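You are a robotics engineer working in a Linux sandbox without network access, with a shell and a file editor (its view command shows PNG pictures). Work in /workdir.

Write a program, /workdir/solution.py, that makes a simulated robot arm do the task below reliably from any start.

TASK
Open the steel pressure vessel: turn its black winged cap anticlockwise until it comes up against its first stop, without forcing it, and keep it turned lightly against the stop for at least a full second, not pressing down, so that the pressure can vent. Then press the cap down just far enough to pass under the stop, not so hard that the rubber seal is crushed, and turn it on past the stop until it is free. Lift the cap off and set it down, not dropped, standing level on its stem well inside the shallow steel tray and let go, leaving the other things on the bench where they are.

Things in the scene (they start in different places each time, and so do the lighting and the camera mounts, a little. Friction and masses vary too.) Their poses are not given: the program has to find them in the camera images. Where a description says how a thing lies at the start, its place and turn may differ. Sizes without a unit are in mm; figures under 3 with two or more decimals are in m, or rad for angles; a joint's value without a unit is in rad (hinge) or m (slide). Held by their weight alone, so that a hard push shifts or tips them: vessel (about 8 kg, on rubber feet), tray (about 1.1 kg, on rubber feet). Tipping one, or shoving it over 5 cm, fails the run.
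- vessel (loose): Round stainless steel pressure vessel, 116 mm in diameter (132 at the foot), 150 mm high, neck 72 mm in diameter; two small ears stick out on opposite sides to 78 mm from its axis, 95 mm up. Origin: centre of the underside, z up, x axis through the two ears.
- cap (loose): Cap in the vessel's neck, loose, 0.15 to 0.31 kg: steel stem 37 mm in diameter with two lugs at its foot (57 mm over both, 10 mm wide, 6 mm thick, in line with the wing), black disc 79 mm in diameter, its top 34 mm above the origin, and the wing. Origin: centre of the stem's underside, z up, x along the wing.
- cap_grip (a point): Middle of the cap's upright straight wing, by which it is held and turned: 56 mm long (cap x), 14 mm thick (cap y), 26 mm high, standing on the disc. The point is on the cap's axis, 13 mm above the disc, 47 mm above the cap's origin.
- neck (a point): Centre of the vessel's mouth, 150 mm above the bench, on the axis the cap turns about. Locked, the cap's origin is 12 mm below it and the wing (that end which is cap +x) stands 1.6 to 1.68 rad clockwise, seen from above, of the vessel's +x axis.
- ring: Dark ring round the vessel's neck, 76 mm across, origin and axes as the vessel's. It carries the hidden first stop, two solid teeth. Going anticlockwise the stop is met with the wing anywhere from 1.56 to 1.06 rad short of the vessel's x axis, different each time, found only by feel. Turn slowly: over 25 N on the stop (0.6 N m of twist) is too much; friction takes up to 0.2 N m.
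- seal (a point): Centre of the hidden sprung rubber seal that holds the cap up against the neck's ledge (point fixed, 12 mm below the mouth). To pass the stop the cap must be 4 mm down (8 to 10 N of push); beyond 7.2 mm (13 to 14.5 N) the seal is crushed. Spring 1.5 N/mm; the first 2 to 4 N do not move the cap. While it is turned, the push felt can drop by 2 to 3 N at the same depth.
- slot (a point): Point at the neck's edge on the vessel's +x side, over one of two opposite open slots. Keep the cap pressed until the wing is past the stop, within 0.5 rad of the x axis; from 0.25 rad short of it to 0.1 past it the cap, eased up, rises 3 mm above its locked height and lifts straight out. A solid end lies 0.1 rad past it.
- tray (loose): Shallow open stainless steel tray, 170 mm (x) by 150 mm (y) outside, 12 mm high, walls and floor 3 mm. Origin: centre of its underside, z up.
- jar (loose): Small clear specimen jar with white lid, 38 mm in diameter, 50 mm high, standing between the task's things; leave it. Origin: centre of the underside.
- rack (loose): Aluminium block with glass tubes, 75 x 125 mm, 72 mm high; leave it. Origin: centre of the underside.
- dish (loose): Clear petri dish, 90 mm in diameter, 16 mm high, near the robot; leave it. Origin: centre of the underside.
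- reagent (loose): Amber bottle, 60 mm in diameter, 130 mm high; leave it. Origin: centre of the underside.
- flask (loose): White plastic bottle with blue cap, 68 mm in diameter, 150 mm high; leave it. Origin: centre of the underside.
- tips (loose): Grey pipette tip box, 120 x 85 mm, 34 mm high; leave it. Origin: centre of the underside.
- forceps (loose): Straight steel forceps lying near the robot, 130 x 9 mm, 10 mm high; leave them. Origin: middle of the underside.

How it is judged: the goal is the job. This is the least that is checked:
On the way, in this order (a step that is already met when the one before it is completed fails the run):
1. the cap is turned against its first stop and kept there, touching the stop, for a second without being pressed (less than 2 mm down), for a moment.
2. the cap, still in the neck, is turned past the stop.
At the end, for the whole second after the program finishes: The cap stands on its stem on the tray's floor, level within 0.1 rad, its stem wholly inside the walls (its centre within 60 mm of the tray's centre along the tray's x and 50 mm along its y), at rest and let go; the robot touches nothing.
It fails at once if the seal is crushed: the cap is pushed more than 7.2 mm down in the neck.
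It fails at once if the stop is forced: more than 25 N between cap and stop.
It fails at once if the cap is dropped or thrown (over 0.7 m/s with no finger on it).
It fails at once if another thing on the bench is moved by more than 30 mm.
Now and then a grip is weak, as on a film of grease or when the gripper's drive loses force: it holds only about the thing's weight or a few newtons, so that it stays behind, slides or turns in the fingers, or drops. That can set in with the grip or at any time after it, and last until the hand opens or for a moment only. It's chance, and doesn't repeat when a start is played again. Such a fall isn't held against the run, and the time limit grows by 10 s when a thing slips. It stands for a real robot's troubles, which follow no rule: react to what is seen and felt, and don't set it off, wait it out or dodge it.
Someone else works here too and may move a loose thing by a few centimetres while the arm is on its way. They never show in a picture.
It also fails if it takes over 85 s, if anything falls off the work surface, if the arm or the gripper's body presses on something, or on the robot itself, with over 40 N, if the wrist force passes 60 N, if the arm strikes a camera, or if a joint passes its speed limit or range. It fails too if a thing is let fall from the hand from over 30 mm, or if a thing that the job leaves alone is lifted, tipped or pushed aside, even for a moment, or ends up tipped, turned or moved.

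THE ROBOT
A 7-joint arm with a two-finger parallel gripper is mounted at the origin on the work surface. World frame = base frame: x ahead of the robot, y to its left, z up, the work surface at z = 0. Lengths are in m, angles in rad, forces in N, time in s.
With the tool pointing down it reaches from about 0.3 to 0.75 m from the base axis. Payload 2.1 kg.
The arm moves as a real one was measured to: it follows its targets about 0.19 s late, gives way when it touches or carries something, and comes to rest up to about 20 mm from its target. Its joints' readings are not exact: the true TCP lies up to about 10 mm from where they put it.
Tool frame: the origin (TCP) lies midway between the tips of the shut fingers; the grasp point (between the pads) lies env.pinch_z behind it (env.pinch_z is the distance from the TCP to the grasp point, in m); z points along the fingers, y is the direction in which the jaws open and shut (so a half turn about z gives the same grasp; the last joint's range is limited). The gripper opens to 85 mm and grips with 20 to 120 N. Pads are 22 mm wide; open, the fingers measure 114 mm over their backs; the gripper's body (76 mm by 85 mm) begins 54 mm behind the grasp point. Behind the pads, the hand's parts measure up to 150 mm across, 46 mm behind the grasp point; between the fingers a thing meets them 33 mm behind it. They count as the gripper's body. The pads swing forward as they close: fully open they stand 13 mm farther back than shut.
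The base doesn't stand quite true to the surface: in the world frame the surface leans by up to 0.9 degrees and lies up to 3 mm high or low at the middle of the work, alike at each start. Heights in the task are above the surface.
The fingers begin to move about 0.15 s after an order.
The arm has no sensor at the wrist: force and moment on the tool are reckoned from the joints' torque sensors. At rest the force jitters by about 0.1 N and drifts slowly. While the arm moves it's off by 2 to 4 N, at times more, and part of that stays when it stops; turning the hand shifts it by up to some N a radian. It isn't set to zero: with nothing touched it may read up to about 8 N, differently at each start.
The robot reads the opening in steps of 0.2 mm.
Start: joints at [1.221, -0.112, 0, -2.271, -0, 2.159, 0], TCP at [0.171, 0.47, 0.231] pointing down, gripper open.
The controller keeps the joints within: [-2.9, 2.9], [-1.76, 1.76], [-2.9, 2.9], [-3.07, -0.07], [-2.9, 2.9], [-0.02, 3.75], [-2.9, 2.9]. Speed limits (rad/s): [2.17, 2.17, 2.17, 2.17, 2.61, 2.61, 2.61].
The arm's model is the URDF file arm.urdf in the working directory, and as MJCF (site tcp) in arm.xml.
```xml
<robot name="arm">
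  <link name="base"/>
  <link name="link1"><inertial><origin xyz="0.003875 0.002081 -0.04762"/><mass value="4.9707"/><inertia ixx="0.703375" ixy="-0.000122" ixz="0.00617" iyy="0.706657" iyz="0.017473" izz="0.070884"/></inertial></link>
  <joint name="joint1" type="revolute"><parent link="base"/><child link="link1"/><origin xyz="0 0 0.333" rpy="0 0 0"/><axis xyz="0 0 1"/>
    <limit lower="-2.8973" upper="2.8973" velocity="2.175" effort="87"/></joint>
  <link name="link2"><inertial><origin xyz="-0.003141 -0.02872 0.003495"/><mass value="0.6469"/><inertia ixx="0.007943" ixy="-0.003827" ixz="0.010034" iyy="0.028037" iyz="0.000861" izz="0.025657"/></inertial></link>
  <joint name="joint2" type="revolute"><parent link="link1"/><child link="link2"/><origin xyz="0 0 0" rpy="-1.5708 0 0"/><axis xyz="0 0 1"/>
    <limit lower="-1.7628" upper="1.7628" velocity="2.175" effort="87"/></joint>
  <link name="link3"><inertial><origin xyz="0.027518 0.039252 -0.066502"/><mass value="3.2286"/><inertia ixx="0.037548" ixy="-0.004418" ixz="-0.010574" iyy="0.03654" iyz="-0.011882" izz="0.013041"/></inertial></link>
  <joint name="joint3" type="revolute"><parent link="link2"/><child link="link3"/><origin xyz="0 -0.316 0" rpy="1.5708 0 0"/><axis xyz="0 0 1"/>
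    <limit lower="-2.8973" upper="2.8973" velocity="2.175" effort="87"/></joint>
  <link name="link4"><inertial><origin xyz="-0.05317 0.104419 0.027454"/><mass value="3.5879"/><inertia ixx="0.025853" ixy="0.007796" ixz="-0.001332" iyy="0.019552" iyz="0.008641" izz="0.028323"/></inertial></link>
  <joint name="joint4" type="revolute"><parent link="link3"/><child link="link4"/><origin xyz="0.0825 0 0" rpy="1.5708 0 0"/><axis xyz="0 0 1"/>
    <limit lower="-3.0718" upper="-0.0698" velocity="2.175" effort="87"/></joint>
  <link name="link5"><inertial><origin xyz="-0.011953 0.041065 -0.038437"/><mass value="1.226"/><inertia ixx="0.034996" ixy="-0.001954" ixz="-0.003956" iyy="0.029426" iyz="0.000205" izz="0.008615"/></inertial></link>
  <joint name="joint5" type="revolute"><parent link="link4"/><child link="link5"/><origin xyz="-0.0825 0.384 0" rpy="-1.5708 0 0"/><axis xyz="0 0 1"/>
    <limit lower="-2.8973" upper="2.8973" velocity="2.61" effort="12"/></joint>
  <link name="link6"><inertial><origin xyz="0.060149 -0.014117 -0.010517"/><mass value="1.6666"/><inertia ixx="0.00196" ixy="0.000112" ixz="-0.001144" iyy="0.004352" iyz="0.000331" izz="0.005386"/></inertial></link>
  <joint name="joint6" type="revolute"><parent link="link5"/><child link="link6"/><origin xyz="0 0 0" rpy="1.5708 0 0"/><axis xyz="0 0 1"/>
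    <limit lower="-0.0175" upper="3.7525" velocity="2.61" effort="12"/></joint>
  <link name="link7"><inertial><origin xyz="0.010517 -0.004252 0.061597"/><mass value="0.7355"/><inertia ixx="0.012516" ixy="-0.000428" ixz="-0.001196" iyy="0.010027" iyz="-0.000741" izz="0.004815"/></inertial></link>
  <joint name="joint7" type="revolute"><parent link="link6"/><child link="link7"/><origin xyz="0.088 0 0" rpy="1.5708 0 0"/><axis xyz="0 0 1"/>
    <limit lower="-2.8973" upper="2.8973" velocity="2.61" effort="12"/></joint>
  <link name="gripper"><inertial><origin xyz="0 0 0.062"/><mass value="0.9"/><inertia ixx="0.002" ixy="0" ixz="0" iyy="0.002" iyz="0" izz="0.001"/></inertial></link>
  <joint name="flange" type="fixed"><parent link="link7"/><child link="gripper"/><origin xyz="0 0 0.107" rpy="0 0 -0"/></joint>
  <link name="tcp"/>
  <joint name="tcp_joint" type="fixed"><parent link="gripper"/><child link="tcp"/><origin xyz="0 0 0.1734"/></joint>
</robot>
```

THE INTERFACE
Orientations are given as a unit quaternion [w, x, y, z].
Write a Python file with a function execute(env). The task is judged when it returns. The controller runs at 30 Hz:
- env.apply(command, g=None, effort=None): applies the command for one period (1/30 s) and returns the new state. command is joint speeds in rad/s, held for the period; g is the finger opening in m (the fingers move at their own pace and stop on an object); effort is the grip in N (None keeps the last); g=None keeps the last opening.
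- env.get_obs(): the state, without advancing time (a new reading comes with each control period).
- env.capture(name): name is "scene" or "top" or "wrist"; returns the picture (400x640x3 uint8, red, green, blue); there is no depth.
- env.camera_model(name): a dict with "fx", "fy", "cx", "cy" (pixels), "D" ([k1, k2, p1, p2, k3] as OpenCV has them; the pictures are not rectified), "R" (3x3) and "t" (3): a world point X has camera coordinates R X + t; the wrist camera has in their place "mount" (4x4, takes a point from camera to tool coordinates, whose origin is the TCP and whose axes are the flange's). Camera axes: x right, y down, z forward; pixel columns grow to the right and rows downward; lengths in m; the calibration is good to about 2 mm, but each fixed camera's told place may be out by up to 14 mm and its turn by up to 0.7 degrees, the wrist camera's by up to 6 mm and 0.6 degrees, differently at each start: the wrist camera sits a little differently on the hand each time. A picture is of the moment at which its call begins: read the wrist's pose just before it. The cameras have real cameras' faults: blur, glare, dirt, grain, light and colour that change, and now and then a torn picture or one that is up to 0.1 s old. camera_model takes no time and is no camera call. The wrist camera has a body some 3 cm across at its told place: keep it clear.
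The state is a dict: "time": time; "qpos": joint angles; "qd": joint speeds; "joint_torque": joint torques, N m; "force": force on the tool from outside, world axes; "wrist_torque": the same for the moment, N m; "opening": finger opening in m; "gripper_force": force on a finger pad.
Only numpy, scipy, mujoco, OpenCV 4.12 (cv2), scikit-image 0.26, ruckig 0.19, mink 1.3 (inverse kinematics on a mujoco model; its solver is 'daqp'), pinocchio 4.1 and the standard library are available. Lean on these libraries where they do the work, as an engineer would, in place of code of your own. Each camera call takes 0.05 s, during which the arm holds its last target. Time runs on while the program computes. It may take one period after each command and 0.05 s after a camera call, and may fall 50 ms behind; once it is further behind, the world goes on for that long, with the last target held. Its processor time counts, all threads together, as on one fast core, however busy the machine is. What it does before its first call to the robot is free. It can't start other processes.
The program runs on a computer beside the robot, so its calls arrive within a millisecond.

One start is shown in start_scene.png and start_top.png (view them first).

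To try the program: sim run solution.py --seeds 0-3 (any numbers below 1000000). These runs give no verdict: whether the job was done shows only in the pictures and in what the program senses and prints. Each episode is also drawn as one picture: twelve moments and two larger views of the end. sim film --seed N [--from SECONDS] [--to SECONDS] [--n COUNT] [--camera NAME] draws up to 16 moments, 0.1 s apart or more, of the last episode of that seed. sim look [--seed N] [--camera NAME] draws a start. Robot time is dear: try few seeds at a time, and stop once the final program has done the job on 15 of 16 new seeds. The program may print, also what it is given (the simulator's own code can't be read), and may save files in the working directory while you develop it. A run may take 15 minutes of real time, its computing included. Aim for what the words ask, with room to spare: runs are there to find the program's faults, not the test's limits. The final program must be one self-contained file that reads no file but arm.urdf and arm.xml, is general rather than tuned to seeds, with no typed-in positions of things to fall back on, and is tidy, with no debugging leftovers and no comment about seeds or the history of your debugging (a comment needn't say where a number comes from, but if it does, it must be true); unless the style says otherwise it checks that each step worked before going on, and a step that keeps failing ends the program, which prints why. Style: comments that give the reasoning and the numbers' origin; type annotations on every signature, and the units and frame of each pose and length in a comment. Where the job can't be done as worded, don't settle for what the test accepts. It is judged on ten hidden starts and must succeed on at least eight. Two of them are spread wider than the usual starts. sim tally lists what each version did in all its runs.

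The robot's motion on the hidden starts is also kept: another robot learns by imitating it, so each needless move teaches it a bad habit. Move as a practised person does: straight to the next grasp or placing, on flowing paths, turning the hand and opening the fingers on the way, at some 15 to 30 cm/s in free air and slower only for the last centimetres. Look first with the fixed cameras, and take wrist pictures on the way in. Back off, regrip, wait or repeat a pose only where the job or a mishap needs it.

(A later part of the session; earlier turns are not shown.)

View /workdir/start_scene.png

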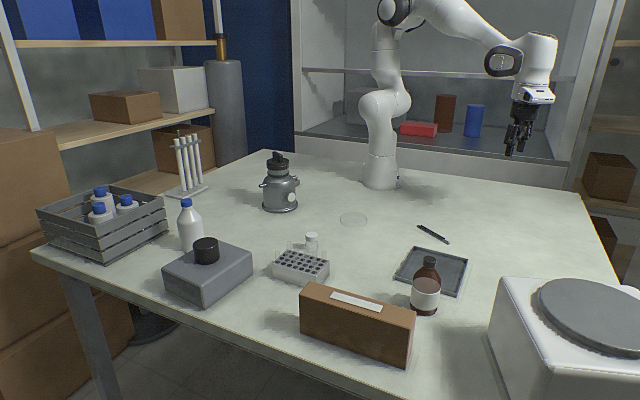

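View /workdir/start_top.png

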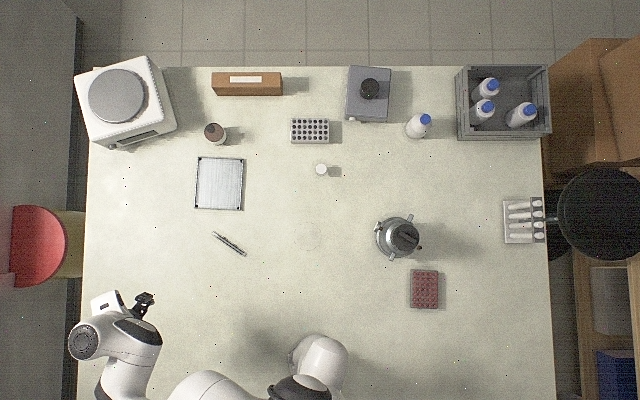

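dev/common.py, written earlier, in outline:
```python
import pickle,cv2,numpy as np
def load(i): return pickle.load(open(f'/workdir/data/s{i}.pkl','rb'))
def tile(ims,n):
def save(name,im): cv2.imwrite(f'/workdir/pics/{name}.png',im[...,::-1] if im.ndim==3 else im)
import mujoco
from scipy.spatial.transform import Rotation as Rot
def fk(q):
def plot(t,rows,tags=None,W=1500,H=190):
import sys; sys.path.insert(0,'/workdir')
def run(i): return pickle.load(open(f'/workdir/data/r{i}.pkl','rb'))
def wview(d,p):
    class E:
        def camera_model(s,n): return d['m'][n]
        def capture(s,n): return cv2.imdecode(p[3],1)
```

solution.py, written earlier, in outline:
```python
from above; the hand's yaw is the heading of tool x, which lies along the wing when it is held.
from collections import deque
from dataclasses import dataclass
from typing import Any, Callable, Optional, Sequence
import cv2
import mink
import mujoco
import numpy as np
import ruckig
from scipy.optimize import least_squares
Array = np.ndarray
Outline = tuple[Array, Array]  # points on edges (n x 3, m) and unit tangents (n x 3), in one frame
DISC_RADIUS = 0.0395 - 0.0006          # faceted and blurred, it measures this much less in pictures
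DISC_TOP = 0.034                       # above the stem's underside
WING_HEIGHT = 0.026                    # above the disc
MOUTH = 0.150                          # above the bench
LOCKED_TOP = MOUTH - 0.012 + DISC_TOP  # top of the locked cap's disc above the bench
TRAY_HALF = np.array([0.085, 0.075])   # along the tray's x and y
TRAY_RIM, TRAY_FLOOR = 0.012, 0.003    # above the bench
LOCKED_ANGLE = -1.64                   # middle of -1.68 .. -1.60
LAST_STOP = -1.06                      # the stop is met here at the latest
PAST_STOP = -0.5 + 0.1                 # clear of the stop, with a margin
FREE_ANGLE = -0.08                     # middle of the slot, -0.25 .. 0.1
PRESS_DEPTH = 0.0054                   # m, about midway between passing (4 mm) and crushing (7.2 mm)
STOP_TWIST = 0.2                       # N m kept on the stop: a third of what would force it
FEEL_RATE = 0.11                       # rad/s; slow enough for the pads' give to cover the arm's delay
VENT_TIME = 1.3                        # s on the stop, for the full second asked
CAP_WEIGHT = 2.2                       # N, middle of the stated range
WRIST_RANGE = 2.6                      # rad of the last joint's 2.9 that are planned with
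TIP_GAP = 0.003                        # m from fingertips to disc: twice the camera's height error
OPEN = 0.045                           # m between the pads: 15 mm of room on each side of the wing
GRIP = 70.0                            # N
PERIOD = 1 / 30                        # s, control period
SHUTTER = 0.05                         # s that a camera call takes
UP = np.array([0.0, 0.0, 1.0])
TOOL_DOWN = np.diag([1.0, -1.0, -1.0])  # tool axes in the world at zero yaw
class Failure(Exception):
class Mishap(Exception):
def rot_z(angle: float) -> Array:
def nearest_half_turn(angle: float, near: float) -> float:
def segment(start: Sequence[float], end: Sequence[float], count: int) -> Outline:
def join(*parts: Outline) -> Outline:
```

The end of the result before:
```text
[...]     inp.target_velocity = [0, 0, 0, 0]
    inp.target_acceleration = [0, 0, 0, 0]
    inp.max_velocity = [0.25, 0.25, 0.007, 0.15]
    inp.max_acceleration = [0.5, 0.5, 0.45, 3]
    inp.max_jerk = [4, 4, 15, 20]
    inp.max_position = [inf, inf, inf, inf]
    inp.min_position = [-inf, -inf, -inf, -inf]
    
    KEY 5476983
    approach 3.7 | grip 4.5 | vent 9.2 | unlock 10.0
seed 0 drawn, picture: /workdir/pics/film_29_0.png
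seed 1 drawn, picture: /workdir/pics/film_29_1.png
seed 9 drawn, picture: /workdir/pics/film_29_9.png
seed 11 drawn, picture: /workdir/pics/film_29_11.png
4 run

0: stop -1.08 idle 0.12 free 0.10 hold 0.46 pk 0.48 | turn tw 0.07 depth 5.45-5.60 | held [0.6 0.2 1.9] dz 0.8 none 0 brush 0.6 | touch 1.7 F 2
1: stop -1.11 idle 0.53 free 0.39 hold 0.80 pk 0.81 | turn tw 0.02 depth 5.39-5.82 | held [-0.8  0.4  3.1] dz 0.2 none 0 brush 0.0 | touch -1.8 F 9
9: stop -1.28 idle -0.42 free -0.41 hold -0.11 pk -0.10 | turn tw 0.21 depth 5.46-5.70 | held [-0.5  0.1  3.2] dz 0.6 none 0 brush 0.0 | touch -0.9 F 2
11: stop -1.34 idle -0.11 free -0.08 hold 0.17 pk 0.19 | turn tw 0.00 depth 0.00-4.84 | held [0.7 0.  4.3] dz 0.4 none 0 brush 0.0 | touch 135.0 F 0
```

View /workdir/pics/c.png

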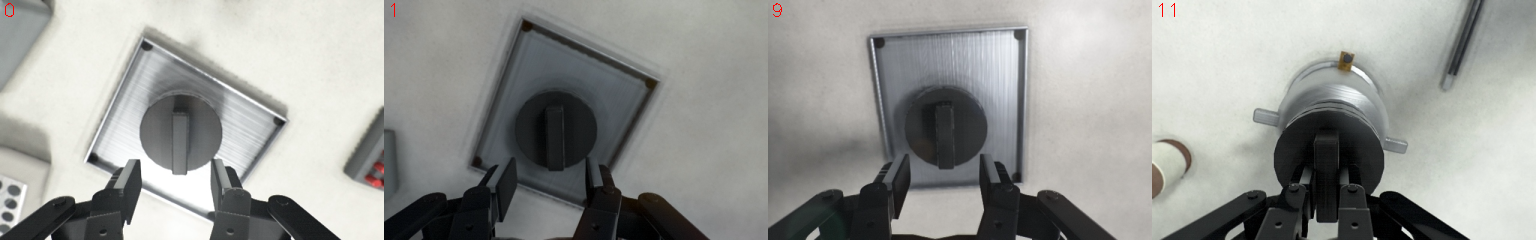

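```bash
cd /workdir; cat > dev/tw.py <<'E'
import sys
from common import *
o=[]
for i in sys.argv[1:]:
    d=run(i); L=[l for l in d['log'] if l['tag'] in('vent','unlock','ease_up')]; A=lambda k:np.array([l[k] for l in L]); t=A('time'); P=A('pose')
    lag=np.interp(t-.1+1/30,t,A('lead')[:,3])-P[:,3]; M=-A('wrist_torque')[:,2]
    a=plot(t,[(i+' sensor, 25*lag, rate',np.clip(np.c_[M-M[0],25*lag,np.gradient(P[:,3],t)],-.3,.7))],list(A('tag')),W=1100,H=270)
    L=[l for l in d['log'] if l['tag'] in('carry','set_down','let_go') and l['time']>t[-1]][-50:]; t=A('time'); z=A('pose')[:,2]
    b=plot(t,[('z,lead,Fz',np.clip(np.c_[(z-z[-1])*1e3,(A('lead')[:,2]-z[-1])*1e3,A('force')[:,2]],-20,40))],list(A('tag')),W=600,H=270)
    o.append(np.hstack([a,b]))
save('a',np.vstack(o))
E
python3 dev/tw.py 0 1 9 4 3
```

View /workdir/pics/a.png

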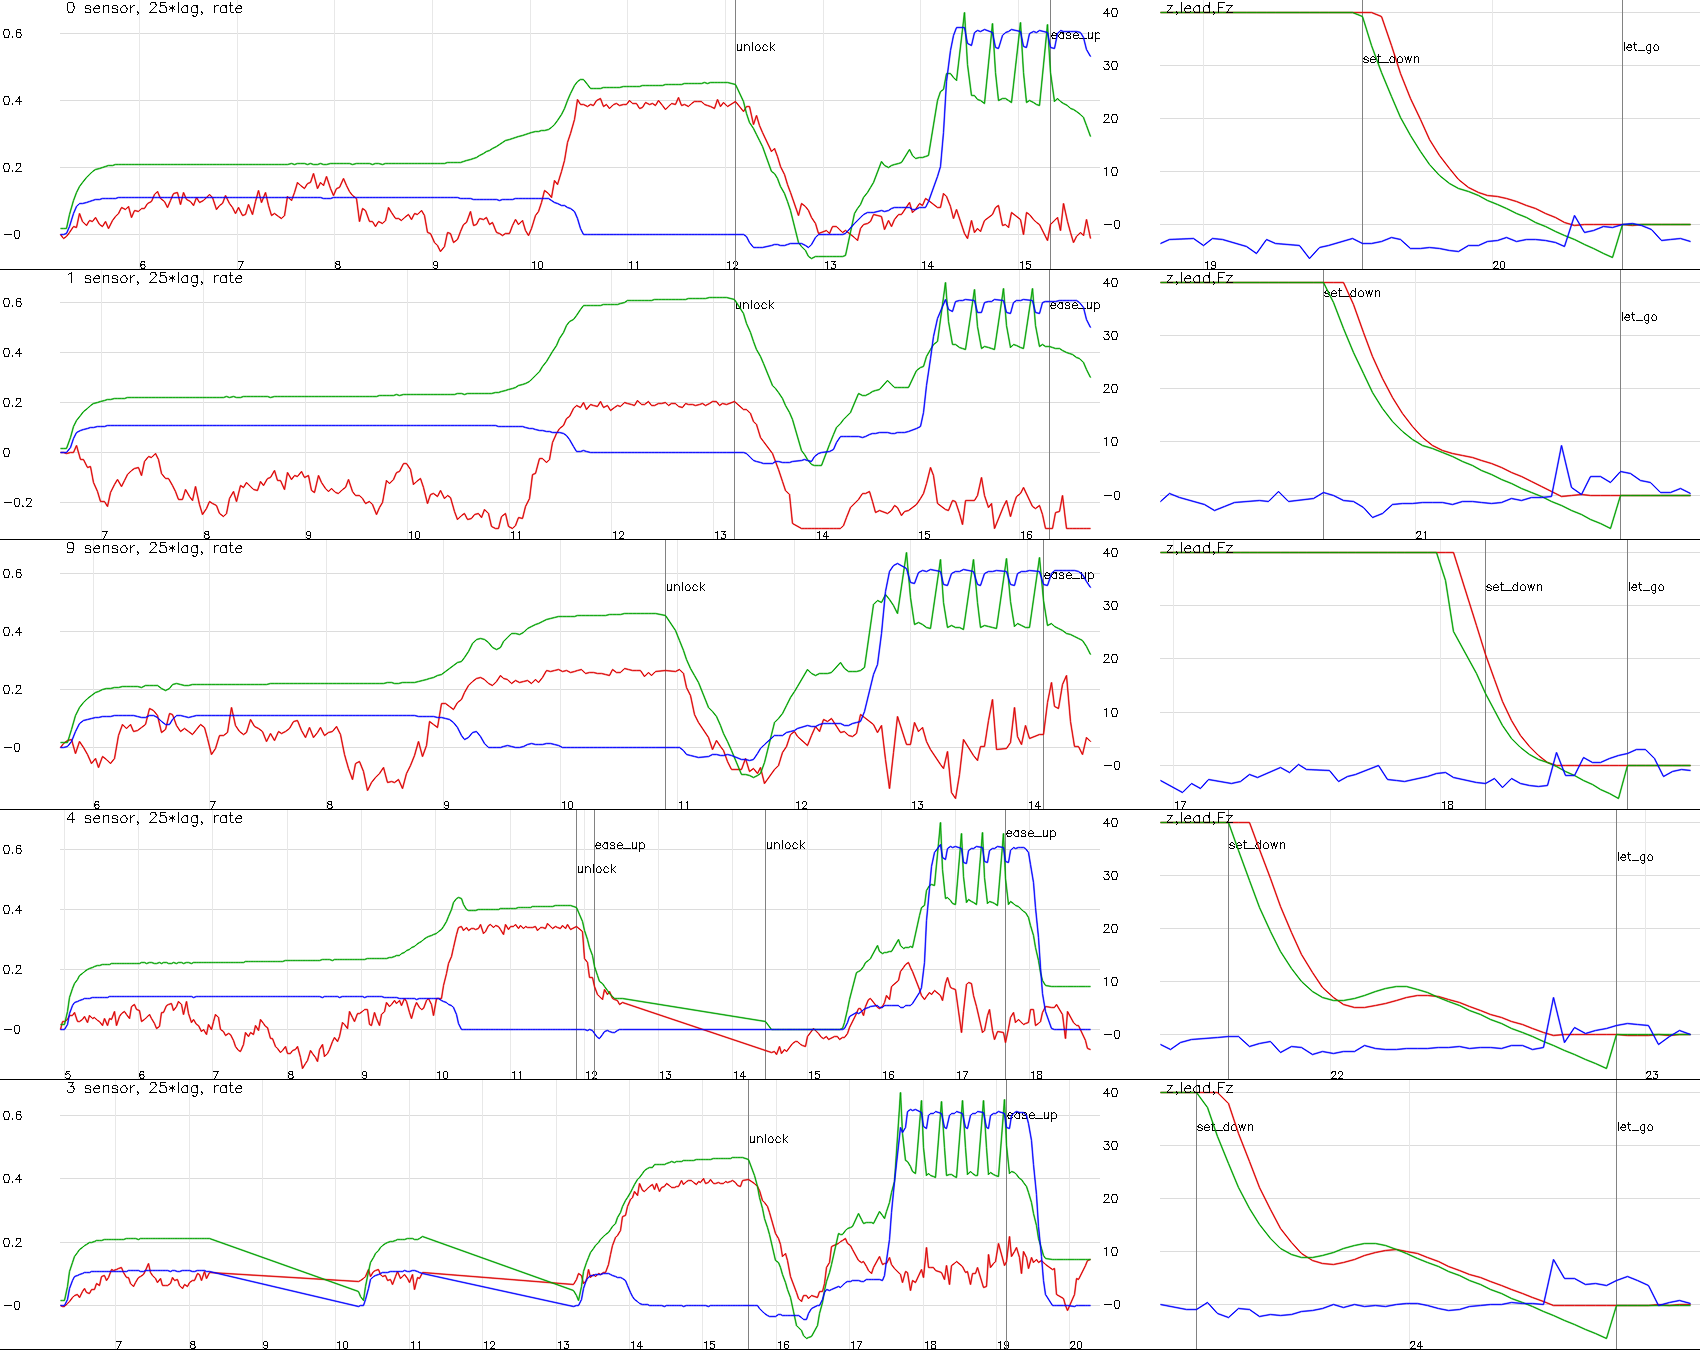

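```bash
cd /workdir; cat > dev/ob.py <<'E'
import sys
from common import *
from solution import Arm
def obs(L,dl,ds=1):
    A=lambda k:np.array([l[k] for l in L]); t=A('time'); q=A('qpos'); qt=A('qt')
    tt=np.c_[t[1:]-1/30+2e-4,t[1:]].ravel(); qq=np.stack([qt[:-1],qt[1:]],1).reshape(-1,7); out=[0]
    for k in range(1,len(t)):
        p,R,J=fk(q[k]); J[:3]+=np.cross(J[3:].T,-.1734*R[:,2]).T
        ts=np.linspace(t[k-1],t[k],5)-dl; e=np.array([np.interp(ts,tt,qq[:,j]).mean() for j in range(7)])-(q[k]+q[k-1])/2
        out.append(-((Arm.JOINT_SPRING+J.T@Arm.FLANGE_SPRING@J)@e-ds*(Arm.JOINT_DAMPER+J.T@Arm.FLANGE_DAMPER@J)@(q[k]-q[k-1])/(t[k]-t[k-1]))[6])
    return np.array(out)
if __name__=='__main__':
  o=[]
  for i in sys.argv[1:]:
    d=run(i); L=[l for l in d['log'] if l['tag'] in('vent','unlock','ease_up')]; t=np.array([l['time'] for l in L])
    o.append(plot(t,[(i,np.clip(np.c_[obs(L,.06),obs(L,.0667),obs(L,.075)],0,1))],[l['tag'] for l in L],H=250))
  for i in (2,3):
    L=[l for l in pickle.load(open(f'data/e{i}.pkl','rb'))['log'] if l['tag']=='turn']; print([obs(L,x)[30:70].mean() for x in(.06,.0667,.075)])
  save('a',np.vstack(o))
E
python3 dev/ob.py 0 1 9 11
```

View /workdir/pics/a.png

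```text
[np.float64(0.4878579031445843), np.float64(0.45455894271534075), np.float64(0.4129943468065629)]
[np.float64(0.48847672704727535), np.float64(0.45517776661803094), np.float64(0.4136131707092523)]
```

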